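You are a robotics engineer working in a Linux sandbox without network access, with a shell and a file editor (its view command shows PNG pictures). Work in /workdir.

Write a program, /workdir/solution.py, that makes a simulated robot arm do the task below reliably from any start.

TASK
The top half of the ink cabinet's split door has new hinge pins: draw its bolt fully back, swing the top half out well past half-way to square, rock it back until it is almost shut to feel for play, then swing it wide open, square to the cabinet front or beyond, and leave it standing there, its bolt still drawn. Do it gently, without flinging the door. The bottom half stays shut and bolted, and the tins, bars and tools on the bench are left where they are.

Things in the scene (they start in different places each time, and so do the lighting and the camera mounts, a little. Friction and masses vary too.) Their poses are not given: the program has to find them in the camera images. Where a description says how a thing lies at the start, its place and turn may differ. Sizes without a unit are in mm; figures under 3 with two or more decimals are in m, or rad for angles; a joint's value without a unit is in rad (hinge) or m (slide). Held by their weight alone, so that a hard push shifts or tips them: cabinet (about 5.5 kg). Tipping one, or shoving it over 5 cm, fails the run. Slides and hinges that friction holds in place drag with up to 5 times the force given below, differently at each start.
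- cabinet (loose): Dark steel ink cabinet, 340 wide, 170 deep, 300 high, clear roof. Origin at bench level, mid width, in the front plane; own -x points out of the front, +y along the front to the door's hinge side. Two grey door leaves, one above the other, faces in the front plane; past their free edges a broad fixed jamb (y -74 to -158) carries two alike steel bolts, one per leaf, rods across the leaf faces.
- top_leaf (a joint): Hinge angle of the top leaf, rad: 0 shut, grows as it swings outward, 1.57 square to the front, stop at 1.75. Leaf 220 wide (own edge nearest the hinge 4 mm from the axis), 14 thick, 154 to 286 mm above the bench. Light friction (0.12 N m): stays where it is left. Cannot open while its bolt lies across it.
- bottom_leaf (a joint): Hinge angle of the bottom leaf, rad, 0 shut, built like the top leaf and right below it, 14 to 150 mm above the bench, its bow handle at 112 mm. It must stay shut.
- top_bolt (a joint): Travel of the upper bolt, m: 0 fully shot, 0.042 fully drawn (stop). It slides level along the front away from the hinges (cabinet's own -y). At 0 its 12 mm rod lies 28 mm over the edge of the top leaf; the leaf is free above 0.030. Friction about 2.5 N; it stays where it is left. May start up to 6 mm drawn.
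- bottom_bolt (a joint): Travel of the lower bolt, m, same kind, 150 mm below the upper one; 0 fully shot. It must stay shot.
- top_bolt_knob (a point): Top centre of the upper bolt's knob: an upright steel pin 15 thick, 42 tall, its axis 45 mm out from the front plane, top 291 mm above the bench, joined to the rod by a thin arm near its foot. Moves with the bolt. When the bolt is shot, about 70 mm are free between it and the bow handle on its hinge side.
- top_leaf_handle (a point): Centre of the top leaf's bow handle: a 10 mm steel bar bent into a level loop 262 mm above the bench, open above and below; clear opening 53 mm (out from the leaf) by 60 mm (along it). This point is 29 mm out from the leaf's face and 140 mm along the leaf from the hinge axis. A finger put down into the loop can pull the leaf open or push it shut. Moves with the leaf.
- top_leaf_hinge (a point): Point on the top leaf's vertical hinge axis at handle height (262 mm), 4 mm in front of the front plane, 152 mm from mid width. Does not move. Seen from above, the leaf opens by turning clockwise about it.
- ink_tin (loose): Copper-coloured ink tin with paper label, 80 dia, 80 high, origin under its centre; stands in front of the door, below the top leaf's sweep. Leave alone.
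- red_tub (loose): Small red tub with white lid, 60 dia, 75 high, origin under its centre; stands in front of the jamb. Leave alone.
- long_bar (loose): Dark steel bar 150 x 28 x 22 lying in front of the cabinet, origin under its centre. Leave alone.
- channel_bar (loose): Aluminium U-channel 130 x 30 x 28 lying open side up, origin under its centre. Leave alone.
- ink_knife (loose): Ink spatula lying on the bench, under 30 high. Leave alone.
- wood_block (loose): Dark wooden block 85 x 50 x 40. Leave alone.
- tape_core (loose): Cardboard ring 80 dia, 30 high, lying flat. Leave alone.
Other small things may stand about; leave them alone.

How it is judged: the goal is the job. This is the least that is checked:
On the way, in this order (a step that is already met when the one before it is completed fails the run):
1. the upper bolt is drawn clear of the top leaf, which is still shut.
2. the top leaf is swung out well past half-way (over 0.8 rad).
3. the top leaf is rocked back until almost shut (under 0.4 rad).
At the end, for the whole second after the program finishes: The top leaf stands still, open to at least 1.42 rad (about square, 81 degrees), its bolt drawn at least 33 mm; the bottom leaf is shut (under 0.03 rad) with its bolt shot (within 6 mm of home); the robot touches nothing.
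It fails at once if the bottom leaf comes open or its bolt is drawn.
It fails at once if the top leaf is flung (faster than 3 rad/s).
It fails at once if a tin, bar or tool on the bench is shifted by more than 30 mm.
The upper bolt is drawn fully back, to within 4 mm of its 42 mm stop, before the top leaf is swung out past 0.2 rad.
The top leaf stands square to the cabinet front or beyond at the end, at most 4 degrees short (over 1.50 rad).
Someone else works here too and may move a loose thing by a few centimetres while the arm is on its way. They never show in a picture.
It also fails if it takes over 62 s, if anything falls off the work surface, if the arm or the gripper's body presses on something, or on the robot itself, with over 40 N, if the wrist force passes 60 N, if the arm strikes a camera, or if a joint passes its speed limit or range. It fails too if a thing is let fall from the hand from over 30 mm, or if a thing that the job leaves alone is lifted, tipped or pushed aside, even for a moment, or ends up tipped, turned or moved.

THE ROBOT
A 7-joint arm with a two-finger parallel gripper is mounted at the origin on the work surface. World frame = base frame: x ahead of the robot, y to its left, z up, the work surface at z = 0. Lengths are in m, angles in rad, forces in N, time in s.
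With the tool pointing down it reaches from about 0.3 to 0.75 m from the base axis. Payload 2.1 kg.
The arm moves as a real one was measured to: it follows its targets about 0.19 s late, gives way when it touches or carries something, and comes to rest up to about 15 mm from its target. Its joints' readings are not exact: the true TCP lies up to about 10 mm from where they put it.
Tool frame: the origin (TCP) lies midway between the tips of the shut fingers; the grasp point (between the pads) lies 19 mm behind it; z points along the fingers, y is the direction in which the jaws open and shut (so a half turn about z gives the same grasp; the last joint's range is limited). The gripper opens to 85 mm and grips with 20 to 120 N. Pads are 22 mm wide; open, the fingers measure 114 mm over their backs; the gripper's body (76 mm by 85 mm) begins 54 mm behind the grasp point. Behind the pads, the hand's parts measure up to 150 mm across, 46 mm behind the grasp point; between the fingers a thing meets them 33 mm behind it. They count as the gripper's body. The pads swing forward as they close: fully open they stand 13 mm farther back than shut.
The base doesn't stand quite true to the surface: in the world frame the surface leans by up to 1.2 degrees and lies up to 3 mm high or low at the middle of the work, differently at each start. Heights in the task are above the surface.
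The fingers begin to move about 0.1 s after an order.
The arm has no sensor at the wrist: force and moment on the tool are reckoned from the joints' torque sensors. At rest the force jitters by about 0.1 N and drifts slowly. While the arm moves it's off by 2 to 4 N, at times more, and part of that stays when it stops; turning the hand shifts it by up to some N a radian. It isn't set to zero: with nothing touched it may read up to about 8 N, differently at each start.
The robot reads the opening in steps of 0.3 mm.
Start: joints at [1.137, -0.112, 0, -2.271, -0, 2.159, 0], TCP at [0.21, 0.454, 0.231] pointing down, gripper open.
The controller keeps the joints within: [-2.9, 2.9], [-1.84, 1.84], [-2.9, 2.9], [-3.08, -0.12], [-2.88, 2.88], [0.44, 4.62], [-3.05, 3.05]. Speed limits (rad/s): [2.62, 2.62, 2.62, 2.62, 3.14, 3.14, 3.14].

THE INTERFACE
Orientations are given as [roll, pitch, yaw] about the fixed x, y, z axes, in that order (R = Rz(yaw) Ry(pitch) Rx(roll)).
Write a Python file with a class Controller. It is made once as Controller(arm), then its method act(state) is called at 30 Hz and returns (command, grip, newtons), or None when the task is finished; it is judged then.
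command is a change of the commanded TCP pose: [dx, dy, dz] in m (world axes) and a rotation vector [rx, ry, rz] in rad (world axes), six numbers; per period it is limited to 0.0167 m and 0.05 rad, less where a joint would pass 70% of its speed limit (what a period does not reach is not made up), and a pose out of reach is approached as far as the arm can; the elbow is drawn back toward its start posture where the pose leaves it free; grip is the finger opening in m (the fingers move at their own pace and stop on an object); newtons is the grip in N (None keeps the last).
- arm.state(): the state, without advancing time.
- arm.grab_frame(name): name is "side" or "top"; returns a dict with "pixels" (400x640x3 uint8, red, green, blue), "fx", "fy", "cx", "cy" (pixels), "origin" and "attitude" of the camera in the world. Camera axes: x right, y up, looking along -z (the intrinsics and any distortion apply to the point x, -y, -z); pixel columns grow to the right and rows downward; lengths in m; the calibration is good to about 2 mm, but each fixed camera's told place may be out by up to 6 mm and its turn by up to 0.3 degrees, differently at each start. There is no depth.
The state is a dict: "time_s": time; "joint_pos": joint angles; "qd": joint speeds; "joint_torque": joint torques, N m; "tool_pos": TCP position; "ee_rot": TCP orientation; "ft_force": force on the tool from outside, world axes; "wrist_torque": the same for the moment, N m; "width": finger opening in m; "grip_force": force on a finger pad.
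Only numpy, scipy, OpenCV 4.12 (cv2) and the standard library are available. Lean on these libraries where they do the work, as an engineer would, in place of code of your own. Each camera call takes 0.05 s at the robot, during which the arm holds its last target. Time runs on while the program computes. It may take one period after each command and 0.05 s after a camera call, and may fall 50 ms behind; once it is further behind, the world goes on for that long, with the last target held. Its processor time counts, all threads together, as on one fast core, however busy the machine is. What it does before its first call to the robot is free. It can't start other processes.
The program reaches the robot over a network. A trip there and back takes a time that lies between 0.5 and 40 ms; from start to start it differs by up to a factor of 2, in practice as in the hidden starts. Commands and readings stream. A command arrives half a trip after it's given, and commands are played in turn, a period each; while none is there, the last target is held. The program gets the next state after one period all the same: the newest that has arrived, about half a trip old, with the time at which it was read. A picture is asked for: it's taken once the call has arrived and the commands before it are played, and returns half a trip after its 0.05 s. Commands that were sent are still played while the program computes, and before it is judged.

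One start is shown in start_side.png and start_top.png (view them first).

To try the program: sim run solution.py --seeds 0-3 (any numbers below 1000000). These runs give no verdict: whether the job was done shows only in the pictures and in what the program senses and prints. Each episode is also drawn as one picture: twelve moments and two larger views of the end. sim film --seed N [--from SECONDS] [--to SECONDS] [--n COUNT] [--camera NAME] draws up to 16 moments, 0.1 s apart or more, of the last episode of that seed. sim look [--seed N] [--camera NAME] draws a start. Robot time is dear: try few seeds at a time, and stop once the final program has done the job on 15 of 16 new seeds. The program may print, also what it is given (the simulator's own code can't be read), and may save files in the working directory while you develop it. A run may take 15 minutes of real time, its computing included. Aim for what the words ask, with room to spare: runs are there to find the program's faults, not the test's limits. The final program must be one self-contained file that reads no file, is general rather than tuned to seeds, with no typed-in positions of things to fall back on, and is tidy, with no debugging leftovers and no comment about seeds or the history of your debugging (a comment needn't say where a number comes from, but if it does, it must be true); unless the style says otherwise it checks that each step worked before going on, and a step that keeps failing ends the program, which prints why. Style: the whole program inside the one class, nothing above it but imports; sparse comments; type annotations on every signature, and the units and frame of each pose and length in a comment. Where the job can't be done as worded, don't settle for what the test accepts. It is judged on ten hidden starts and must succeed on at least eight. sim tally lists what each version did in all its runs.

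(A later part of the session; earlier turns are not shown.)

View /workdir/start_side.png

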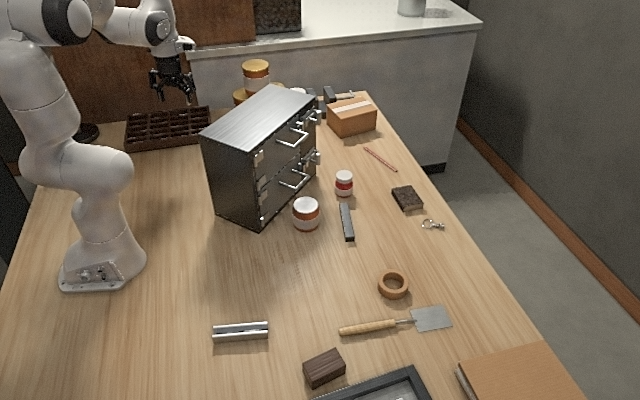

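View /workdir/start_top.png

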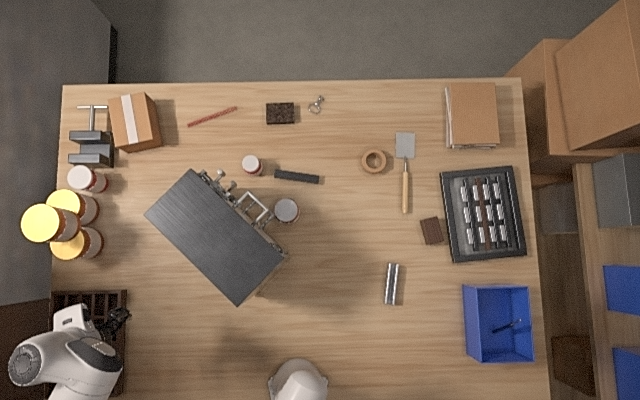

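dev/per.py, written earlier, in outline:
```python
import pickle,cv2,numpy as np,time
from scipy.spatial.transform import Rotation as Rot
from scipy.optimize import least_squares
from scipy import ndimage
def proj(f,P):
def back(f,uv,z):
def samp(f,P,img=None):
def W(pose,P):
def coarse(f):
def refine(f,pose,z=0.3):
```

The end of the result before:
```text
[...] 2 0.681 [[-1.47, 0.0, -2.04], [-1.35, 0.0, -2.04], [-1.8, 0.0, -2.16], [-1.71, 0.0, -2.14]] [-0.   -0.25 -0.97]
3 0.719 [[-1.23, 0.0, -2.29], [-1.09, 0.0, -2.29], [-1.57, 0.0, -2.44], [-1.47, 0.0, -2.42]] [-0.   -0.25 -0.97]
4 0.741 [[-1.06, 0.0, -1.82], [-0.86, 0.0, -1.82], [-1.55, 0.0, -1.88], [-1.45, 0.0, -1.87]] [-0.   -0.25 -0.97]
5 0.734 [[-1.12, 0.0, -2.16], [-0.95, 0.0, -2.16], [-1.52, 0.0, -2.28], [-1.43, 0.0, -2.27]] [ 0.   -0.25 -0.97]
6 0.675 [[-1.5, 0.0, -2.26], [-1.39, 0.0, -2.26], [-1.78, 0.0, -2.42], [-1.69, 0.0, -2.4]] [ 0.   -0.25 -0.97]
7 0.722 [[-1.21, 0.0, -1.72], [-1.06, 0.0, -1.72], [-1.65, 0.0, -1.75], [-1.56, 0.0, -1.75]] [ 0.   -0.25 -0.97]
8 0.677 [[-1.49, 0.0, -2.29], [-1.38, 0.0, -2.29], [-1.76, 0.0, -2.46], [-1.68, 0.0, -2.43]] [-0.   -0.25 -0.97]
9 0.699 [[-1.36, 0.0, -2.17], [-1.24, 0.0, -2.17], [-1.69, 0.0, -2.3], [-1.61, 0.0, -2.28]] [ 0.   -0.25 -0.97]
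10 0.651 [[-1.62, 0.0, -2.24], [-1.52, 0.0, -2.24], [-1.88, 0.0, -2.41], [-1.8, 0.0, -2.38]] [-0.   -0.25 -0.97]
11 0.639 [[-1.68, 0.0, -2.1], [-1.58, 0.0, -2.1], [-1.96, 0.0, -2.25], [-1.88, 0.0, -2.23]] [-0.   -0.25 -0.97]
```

```bash
cd /workdir/dev; (sed -e '/^if __name__/,/print(i,np.round/d' per.py; cat <<'E'
class Controller:
    def __init__(s, arm):
        s.arm=arm; s.g=s.run(); s.log=[]; s.fr=[]; s.tag=''
    def act(s, st):
        s.st=st
        try: c=next(s.g)
        except StopIteration:
            pickle.dump((s.log,s.fr,s.pose),open('/workdir/dev/e1_%d.pkl'%s.id,'wb')); print(s.id); return None
        s.log.append(dict(st,cmd=s.p.copy(),R=s.R.as_rotvec(),tag=s.tag))
        return c,0.0,40.
    def snap(s):
        s.fr.append((s.st['time_s'],s.tag,{n:s.arm.grab_frame(n) for n in ('side','top')}))
    def to(s,p,R):
        d=np.r_[p-s.p,(R*s.R.inv()).as_rotvec()]; s.p=p.copy(); s.R=R; return d
    def move(s,p,T,R=None):
        p0,R0=s.p.copy(),s.R; w=np.zeros(3) if R is None else (R*R0.inv()).as_rotvec(); n=int(T*30)
        for i in range(1,n+1):
            u=i/n; u=u*u*(3-2*u)
            yield s.to(p0+(p-p0)*u,Rot.from_rotvec(w*u)*R0)
    def wait(s,T):
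        for i in range(int(T*30)): yield np.zeros(6)
    def fix(s,p):
        yield from s.wait(.4)
        for k in range(2):
            e=p-s.st['tool_pos']; print(s.tag,'err',(e*1e3).round(1))
            yield from s.move(s.p+e,.2); yield from s.wait(.4)
        print(s.tag,'err',((p-s.st['tool_pos'])*1e3).round(1))
    def probe(s,d,L,F,v=.02):
        f0=s.st['ft_force'].copy(); p0=s.st['tool_pos'].copy()
        for i in range(int(L/v*30)):
            yield s.to(s.p+d*v/30,s.R)
            if -(s.st['ft_force']-f0)@d>F: break
        yield from s.wait(.5)
    def run(s):
        s.p=s.st['tool_pos'].copy(); s.R=Rot.from_euler('xyz',s.st['ee_rot'])
        s.snap(); f=s.fr[0][2]['top']; s.id=int(f['origin'][0]*1e6)
        e,x,y,t,a,b=coarse(f); pose,_,_=refine(f,[x-.085*np.cos(t),y-.085*np.sin(t),t]); s.pose=pose
        ex,ey=W([0,0,pose[2]],np.eye(3))[:2]; ez=np.array([0,0,1.])
        R=Rot.from_euler('xyz',[np.pi,0,pose[2]])
        s.tag='up'; yield from s.move(s.p+[0,0,.15],1.0); s.snap()
        s.tag='over'; P=W(pose,[.035,-.06,.345]); yield from s.move(P,2.2,R); yield from s.fix(P); s.snap()
        s.tag='roof'; yield from s.probe(-ez,.08,8); s.snap(); z=s.st['tool_pos'][2]-.3
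        print('roof',z)
        s.tag='lift'; yield from s.move(s.p+.035*ez,.6)
        P=W(pose,[-.05,-.06,.325+z]); yield from s.move(P+s.p-s.st['tool_pos'],1); yield from s.fix(P)
        s.tag='down'; P2=W(pose,[-.05,-.06,.285+z]); yield from s.move(s.p+P2-P,.8); yield from s.fix(P2); s.snap()
        p0=s.p.copy()
        s.tag='front'; yield from s.probe(ex,.07,7); s.snap()
        x=(s.st['tool_pos']-W(pose,[0,0,0]))@ex+.011; print('front',x)
        s.tag='back'; yield from s.move(p0,.8)
        P=W(pose,[-.045+x,-.06,.252+z]); yield from s.move(s.p+P-s.st['tool_pos'],1); yield from s.fix(P); p0=s.p.copy()
        s.tag='leg'; yield from s.probe(ey,.06,7); s.snap()
        y=(s.st['tool_pos']-W(pose,[0,0,0]))@ey; print('leg',y)
        s.tag='back2'; yield from s.move(p0,.8)
        P=W(pose,[-.045+x,y-.025,.272+z]); yield from s.move(s.p+P-s.st['tool_pos'],.8); yield from s.fix(P); p0=s.p.copy()
        s.tag='bolt'; yield from s.probe(-ey,.11,17); s.snap()
        print('bolt',(s.st['tool_pos']-W(pose,[0,0,0]))@ey)
        s.tag='out'; yield from s.move(p0,1); yield from s.move(s.p+.08*ez,1); yield from s.wait(.4); s.snap()
E
) > e1.py; cd ..; sim run dev/e1.py --seeds 0-2
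cat > dev/plot.py <<'E'
import numpy as np,cv2
def plot(t,rows,fn,tags=None,Wd=1800,H=230):
    out=[]
    cols=[(0,0,220),(0,150,0),(220,0,0),(0,0,0)]
    for name,Y in rows:
        Y=np.asarray(Y).reshape(len(t),-1); im=np.full((H,Wd,3),255,np.uint8); lo,hi=Y.min(),Y.max()+1e-9
        X=60+(t-t[0])/(t[-1]-t[0])*(Wd-70); f=lambda y:H-10-(y-lo)/(hi-lo)*(H-20)
        st=10**np.floor(np.log10((hi-lo)/3)); st*=[k for k in (1,2,5,10) if (hi-lo)/(st*k)<10][0]
        for v in np.arange(np.ceil(lo/st)*st,hi,st):
            cv2.line(im,(60,int(f(v))),(Wd,int(f(v))),(220,)*3); cv2.putText(im,'%g'%round(v,4),(2,int(f(v))+4),0,.4,0)
        for v in range(int(t[0])+1,int(t[-1])+1):
            x=int(np.interp(v,t,X)); cv2.line(im,(x,0),(x,H),(230,)*3); cv2.putText(im,str(v),(x,H-2),0,.35,0)
        if tags is not None:
            for i in range(1,len(t)):
                if tags[i]!=tags[i-1]: cv2.line(im,(int(X[i]),0),(int(X[i]),H),(150,)*3); cv2.putText(im,tags[i],(int(X[i]),24),0,.4,0)
        for k in range(Y.shape[1]): cv2.polylines(im,[np.c_[X,f(Y[:,k])].astype(np.int32)],False,cols[k%4],1,cv2.LINE_AA)
        cv2.putText(im,name,(70,12),0,.5,0); out.append(im)
    if fn: cv2.imwrite(fn,np.vstack(out))
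    return np.vstack(out)
E
```

```text
seed 0: ran (37.18 s)
  peaks (forces smoothed over 0.04 s; joint_speed as a share of its limit): {'wrist_N': 13.02, 'joint_speed': 0.48}
  printed:
    over err [0.6 1.  5. ]
    over err [ 1.3 -2.9 -1.7]
    over err [ 0.5 -1.   0.4]
    roof 0.011895671467197
    lift err [  0.5   0.3 -13.3]
    lift err [ 0.5  0.3 -1.9]
    lift err [ 0.9 -0.8 -1.8]
    down err [ 1.4 -0.7 -0.2]
    down err [ 1.   0.4 -0.2]
    down err [ 1.1  0.1 -0.1]
    front -0.004925236770107495
    back err [-5.9  9.6 -3.1]
    back err [-3.4  3.4  1.7]
    back err [-2.5  0.   1.7]
    leg -0.036128990926085174
    back2 err [-10.7  -4.8   1.8]
    back2 err [-9.4 -4.4  2.3]
    back2 err [ 2.3 -0.9 -1.6]
    bolt -0.13475034947985415
    400372
seed 1: ran (37.07 s)
  peaks (forces smoothed over 0.04 s; joint_speed as a share of its limit): {'wrist_N': 14.51, 'joint_speed': 0.47}
  printed:
    over err [0.5 1.5 4.9]
    over err [ 1.2 -1.9 -1.3]
    over err [ 0.7 -1.   0.4]
    roof 0.004861950986559227
    lift err [  0.3   1.  -12.7]
    lift err [ 0.2  0.7 -2.3]
    lift err [ 0.9 -0.9 -1.9]
    down err [ 1.9 -1.  -0.3]
    down err [ 1.2  0.6 -0.4]
    down err [ 1.4  0.2 -0.3]
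    front -0.013583139777188048
    back err [-4.4  6.8  0.4]
    back err [-3.5  3.4  0.1]
    back err [-2.1 -0.3  0.1]
    leg -0.03665079647091091
    back2 err [-6.6 -8.2  1.3]
    back2 err [-7.  -7.4  1.8]
    back2 err [ 0.5  0.4 -0.4]
    bolt -0.13882755322947748
    404501
seed 2: ran (37.69 s)
  peaks (forces smoothed over 0.04 s; joint_speed as a share of its limit): {'wrist_N': 12.91, 'joint_speed': 0.43}
  printed:
    over err [3.8 2.3 4.6]
    over err [-2.1 -1.5 -0.8]
    over err [-2.4 -1.1  0.1]
    roof 0.007120126964509366
    lift err [ -0.3   0.5 -11.8]
    lift err [-0.2 -0.3 -2.6]
    lift err [ 0.3 -0.1 -1.5]
    down err [ 2.4 -0.3 -0.4]
    down err [ 2.   0.1 -0.5]
    down err [ 1.6 -0.1  0. ]
    front -0.0030215372637376874
    back err [-8.3  9.3 -1.4]
    back err [-5.7  3.8  3.6]
    back err [-1.3  0.3 -0.9]
    leg -0.03609096357682972
    back2 err [-9.5 -5.5  1.4]
    back2 err [-8.7 -5.4  2. ]
    back2 err [-0.7 -1.2 -0.8]
    bolt -0.13571140001769227
    389138
seed 0 drawn, picture: /workdir/pics/film_15_0.png
seed 1 drawn, picture: /workdir/pics/film_15_1.png
seed 2 drawn, picture: /workdir/pics/film_15_2.png
3 run
```

```bash
cd /workdir/dev; cat > p1.py <<'E'
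from per import *; from plot import plot; import sys
log,fr,pose=pickle.load(open(sys.argv[1],'rb'))
g=lambda k:np.array([l[k] for l in log]); t=g('time_s'); m=t>4
Rc=Rot.from_euler('z',pose[2]).as_matrix(); o=W(pose,[0,0,0])
p=(g('tool_pos')-o)@Rc*1e3; c=(g('cmd')-o)@Rc*1e3; F=g('ft_force')@Rc
er=(Rot.from_euler('xyz',g('ee_rot'))*Rot.from_rotvec(g('R')).inv()).as_rotvec()@Rc
plot(t[m],[('x',np.c_[p[m,0],c[m,0]]),('y',np.c_[p[m,1],c[m,1]]),('z',np.c_[p[m,2],c[m,2]]),('F',F[m]),('F',F[m][:,:2]),('rot',er[m])],'p.png',g('tag')[m])
E
python3 p1.py e1_400372.pkl; cp p.png p0.png; python3 p1.py e1_404501.pkl
```

View /workdir/dev/p0.png

View /workdir/dev/p.png

View /workdir/pics/film_15_0.png

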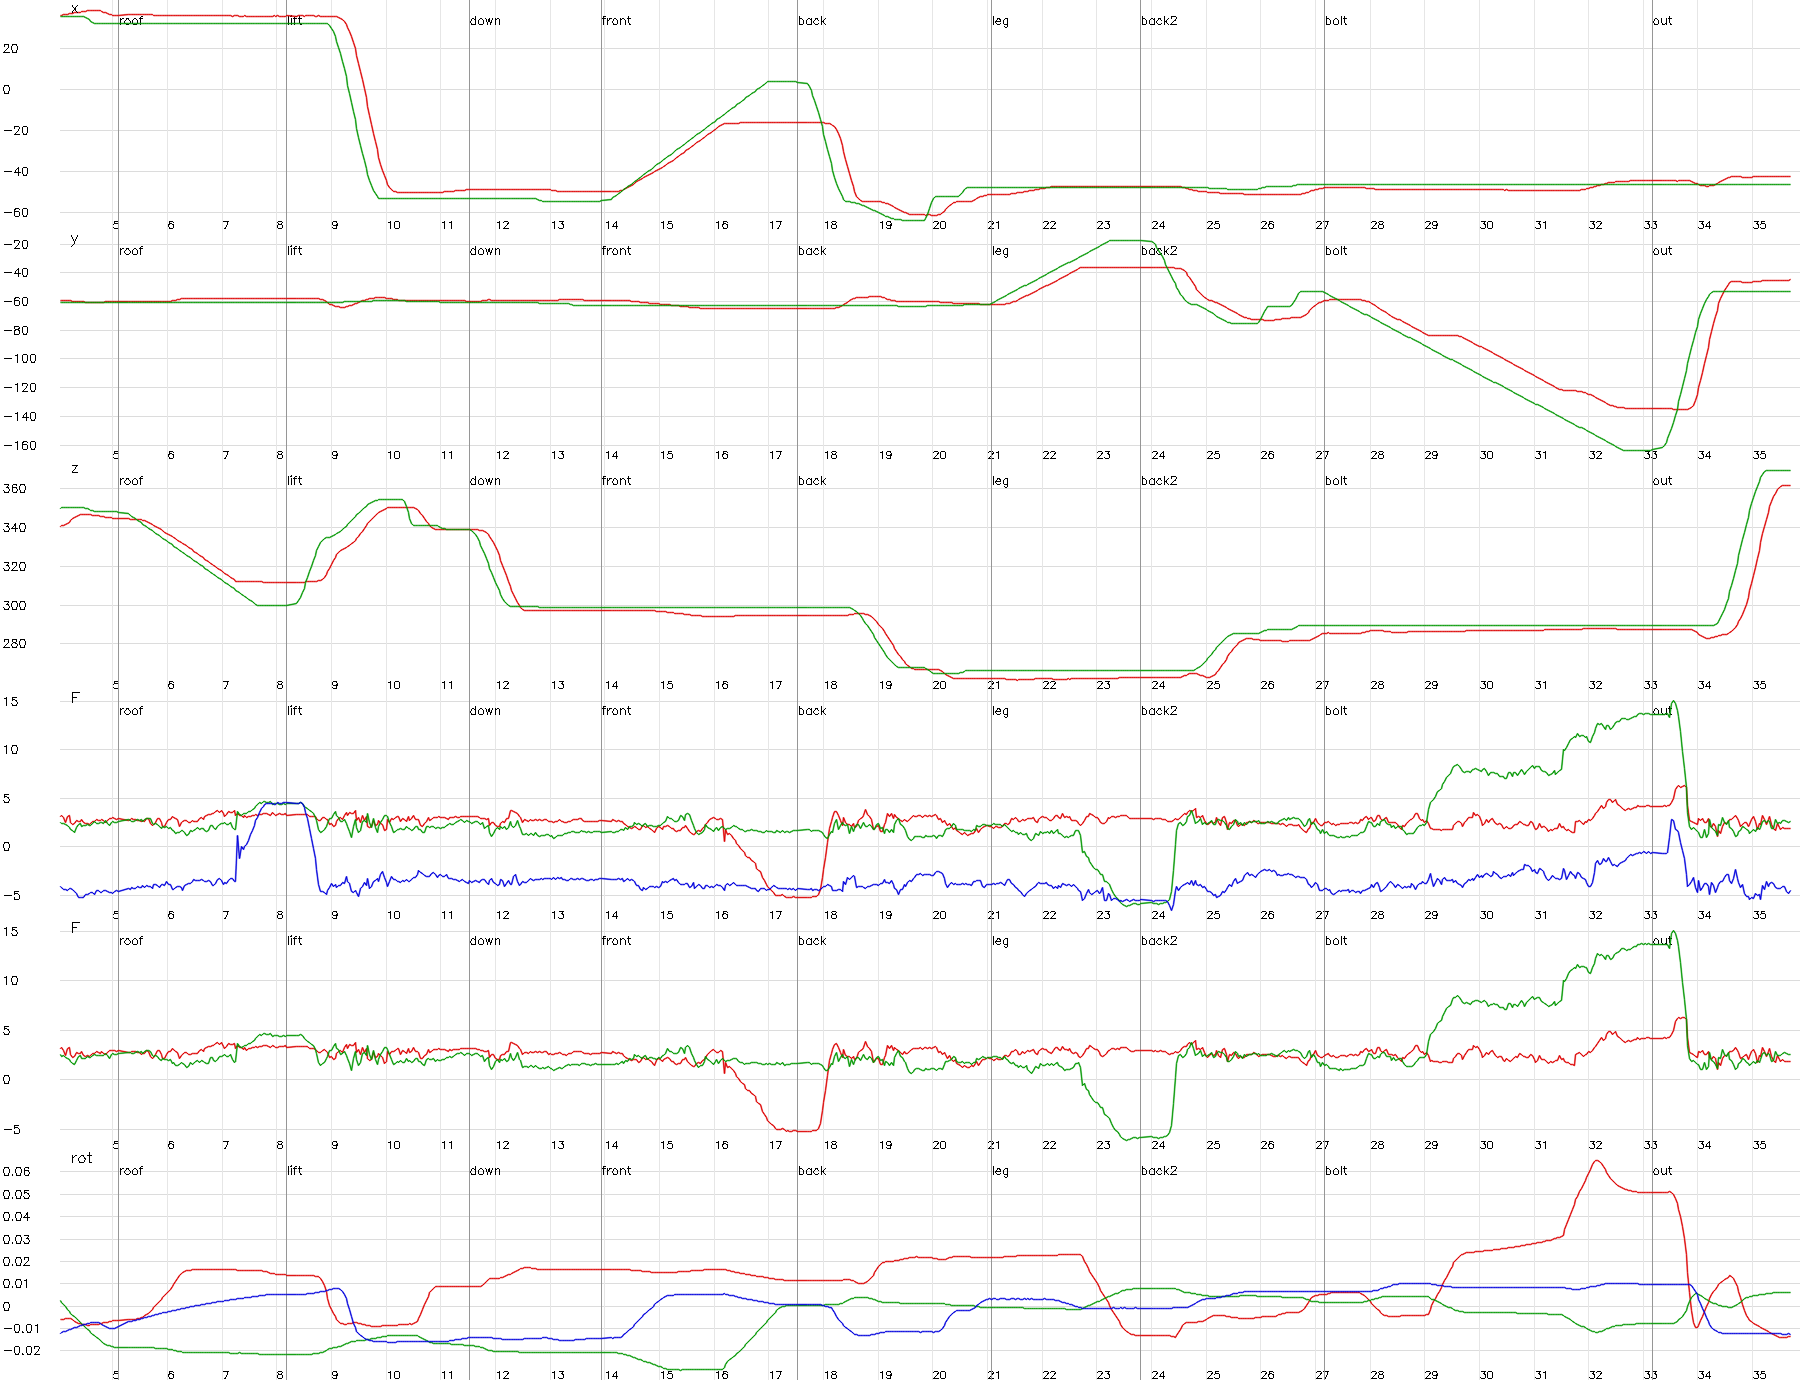

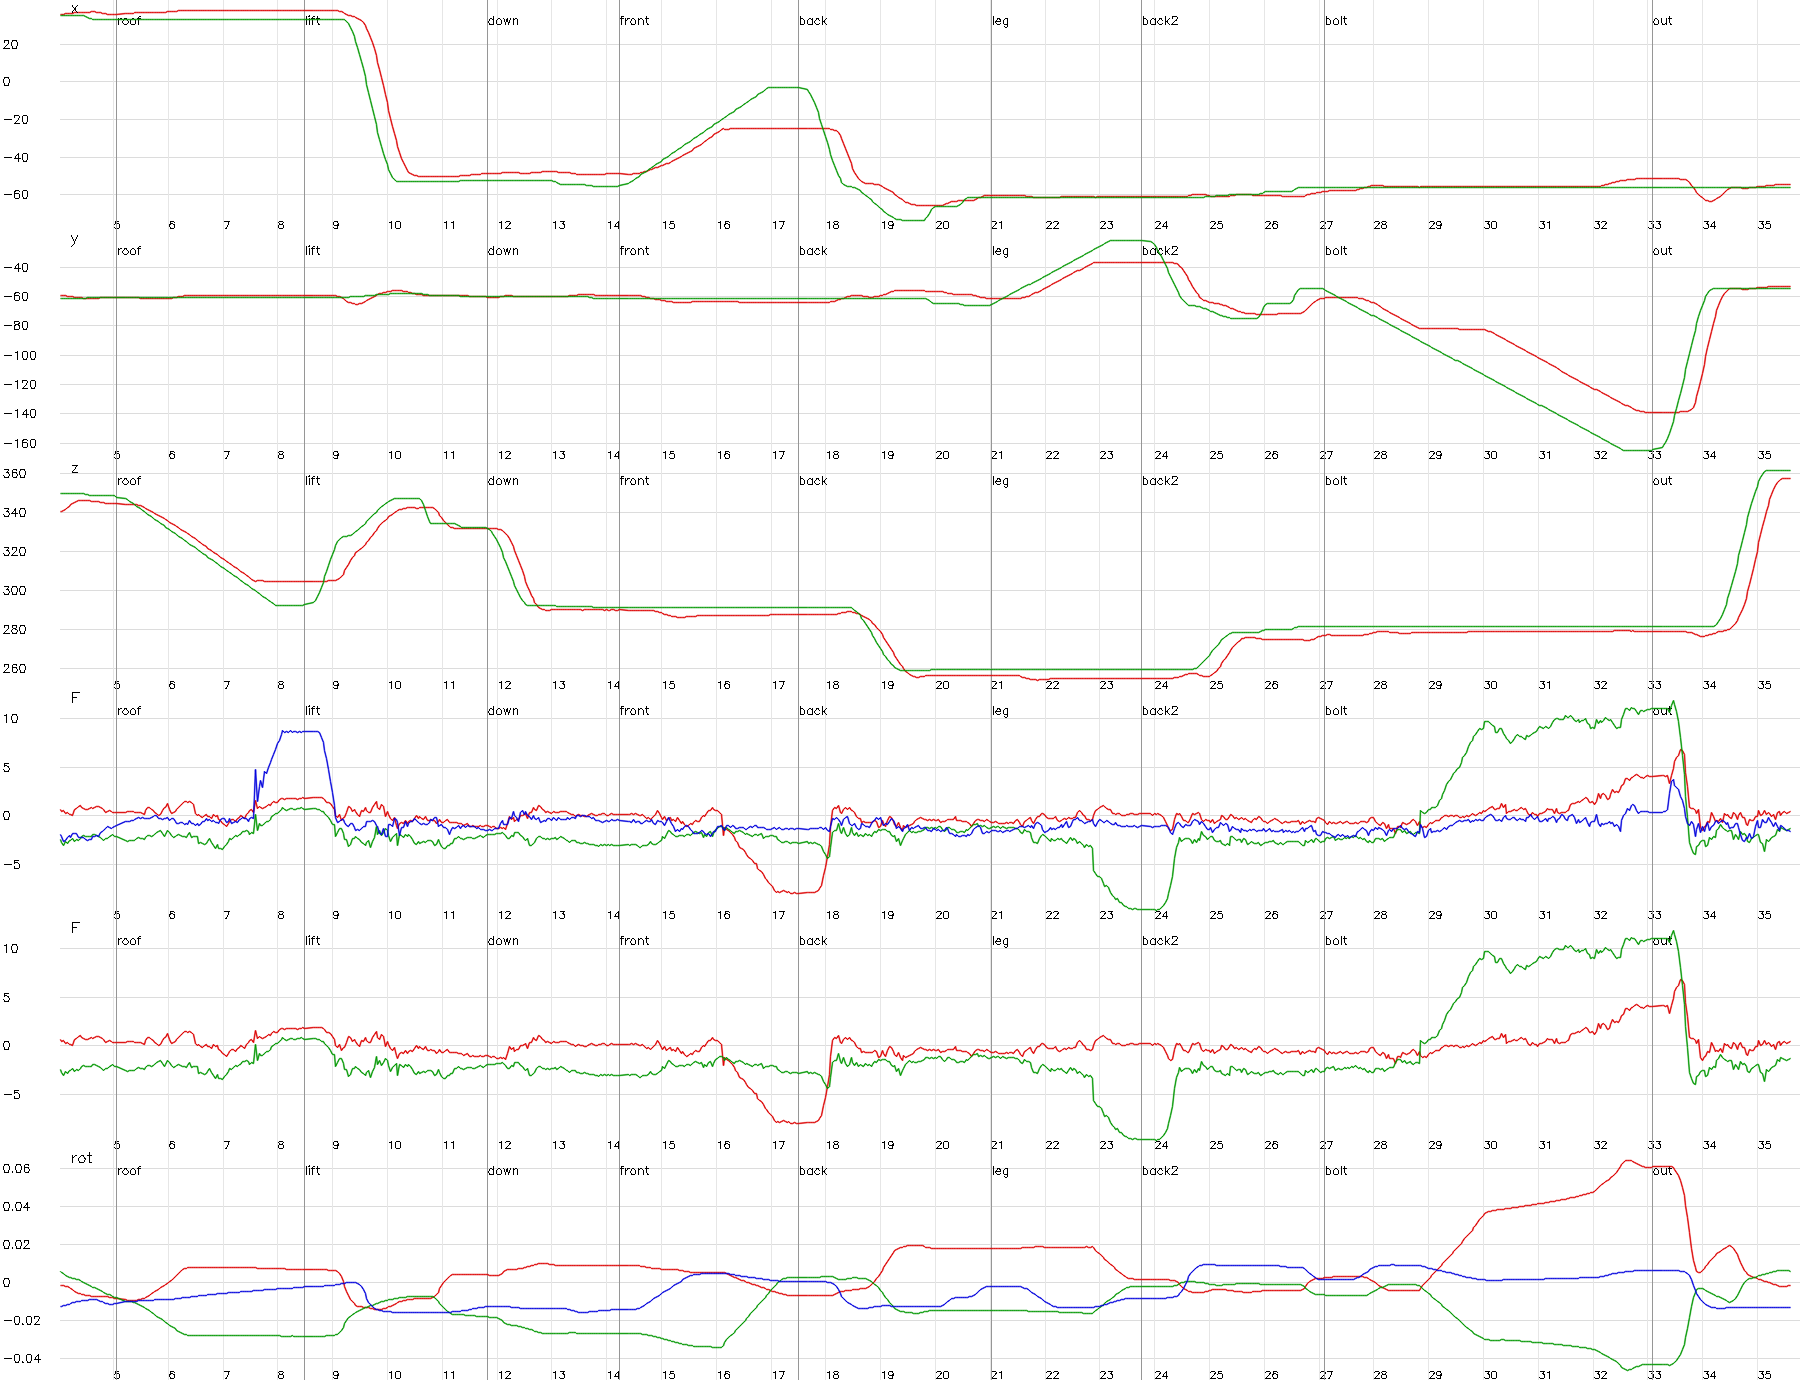

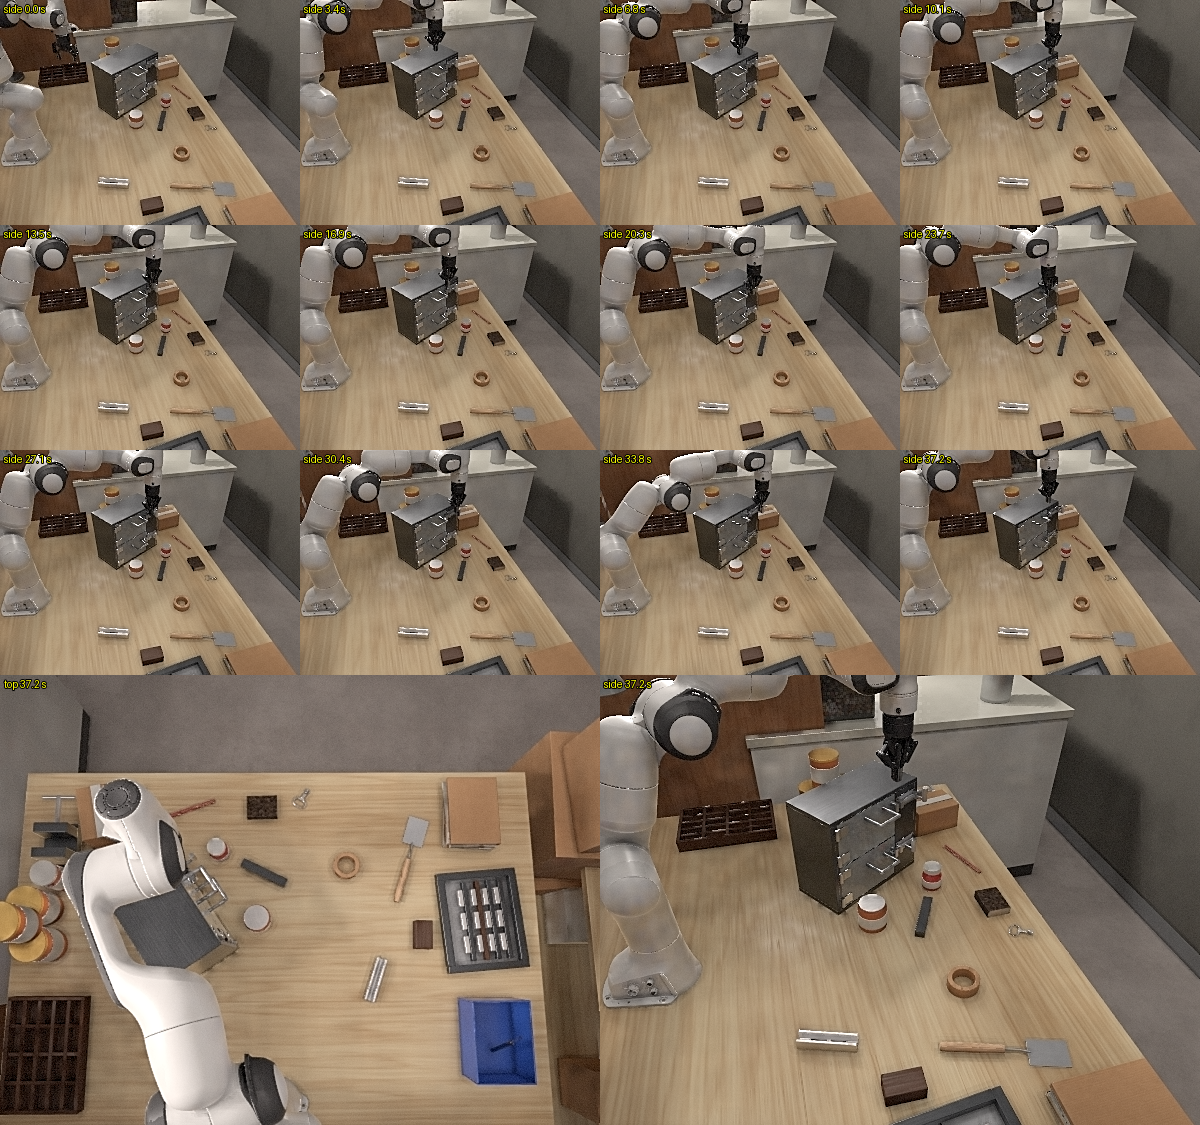

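```bash
cd /workdir/dev; cat > d1.py <<'E'
from per import *
rows=[]
for n in ('400372','404501','389138'):
    log,fr,pose=pickle.load(open(f'e1_{n}.pkl','rb'))
    r=[]
    a=fr[0][2]
    for cam,k,(x0,x1,y0,y1) in (('side',6,(190,370,50,230)),('side',-2,(190,370,50,230)),('side',-1,(190,370,50,230)),('top',-1,(120,300,130,310))):
        g0=cv2.cvtColor(a[cam]['pixels'],cv2.COLOR_RGB2GRAY); g1=cv2.cvtColor(fr[k][2][cam]['pixels'],cv2.COLOR_RGB2GRAY)
        r.append(cv2.resize(np.dstack([g0,g1,g1])[y0:y1,x0:x1],None,fx=2.6,fy=2.6,interpolation=cv2.INTER_CUBIC))
    rows.append(np.hstack(r))
cv2.imwrite('d.png',np.vstack(rows))
E
python3 d1.py; python3 p1.py e1_389138.pkl
```

View /workdir/dev/d.png

View /workdir/dev/p.png

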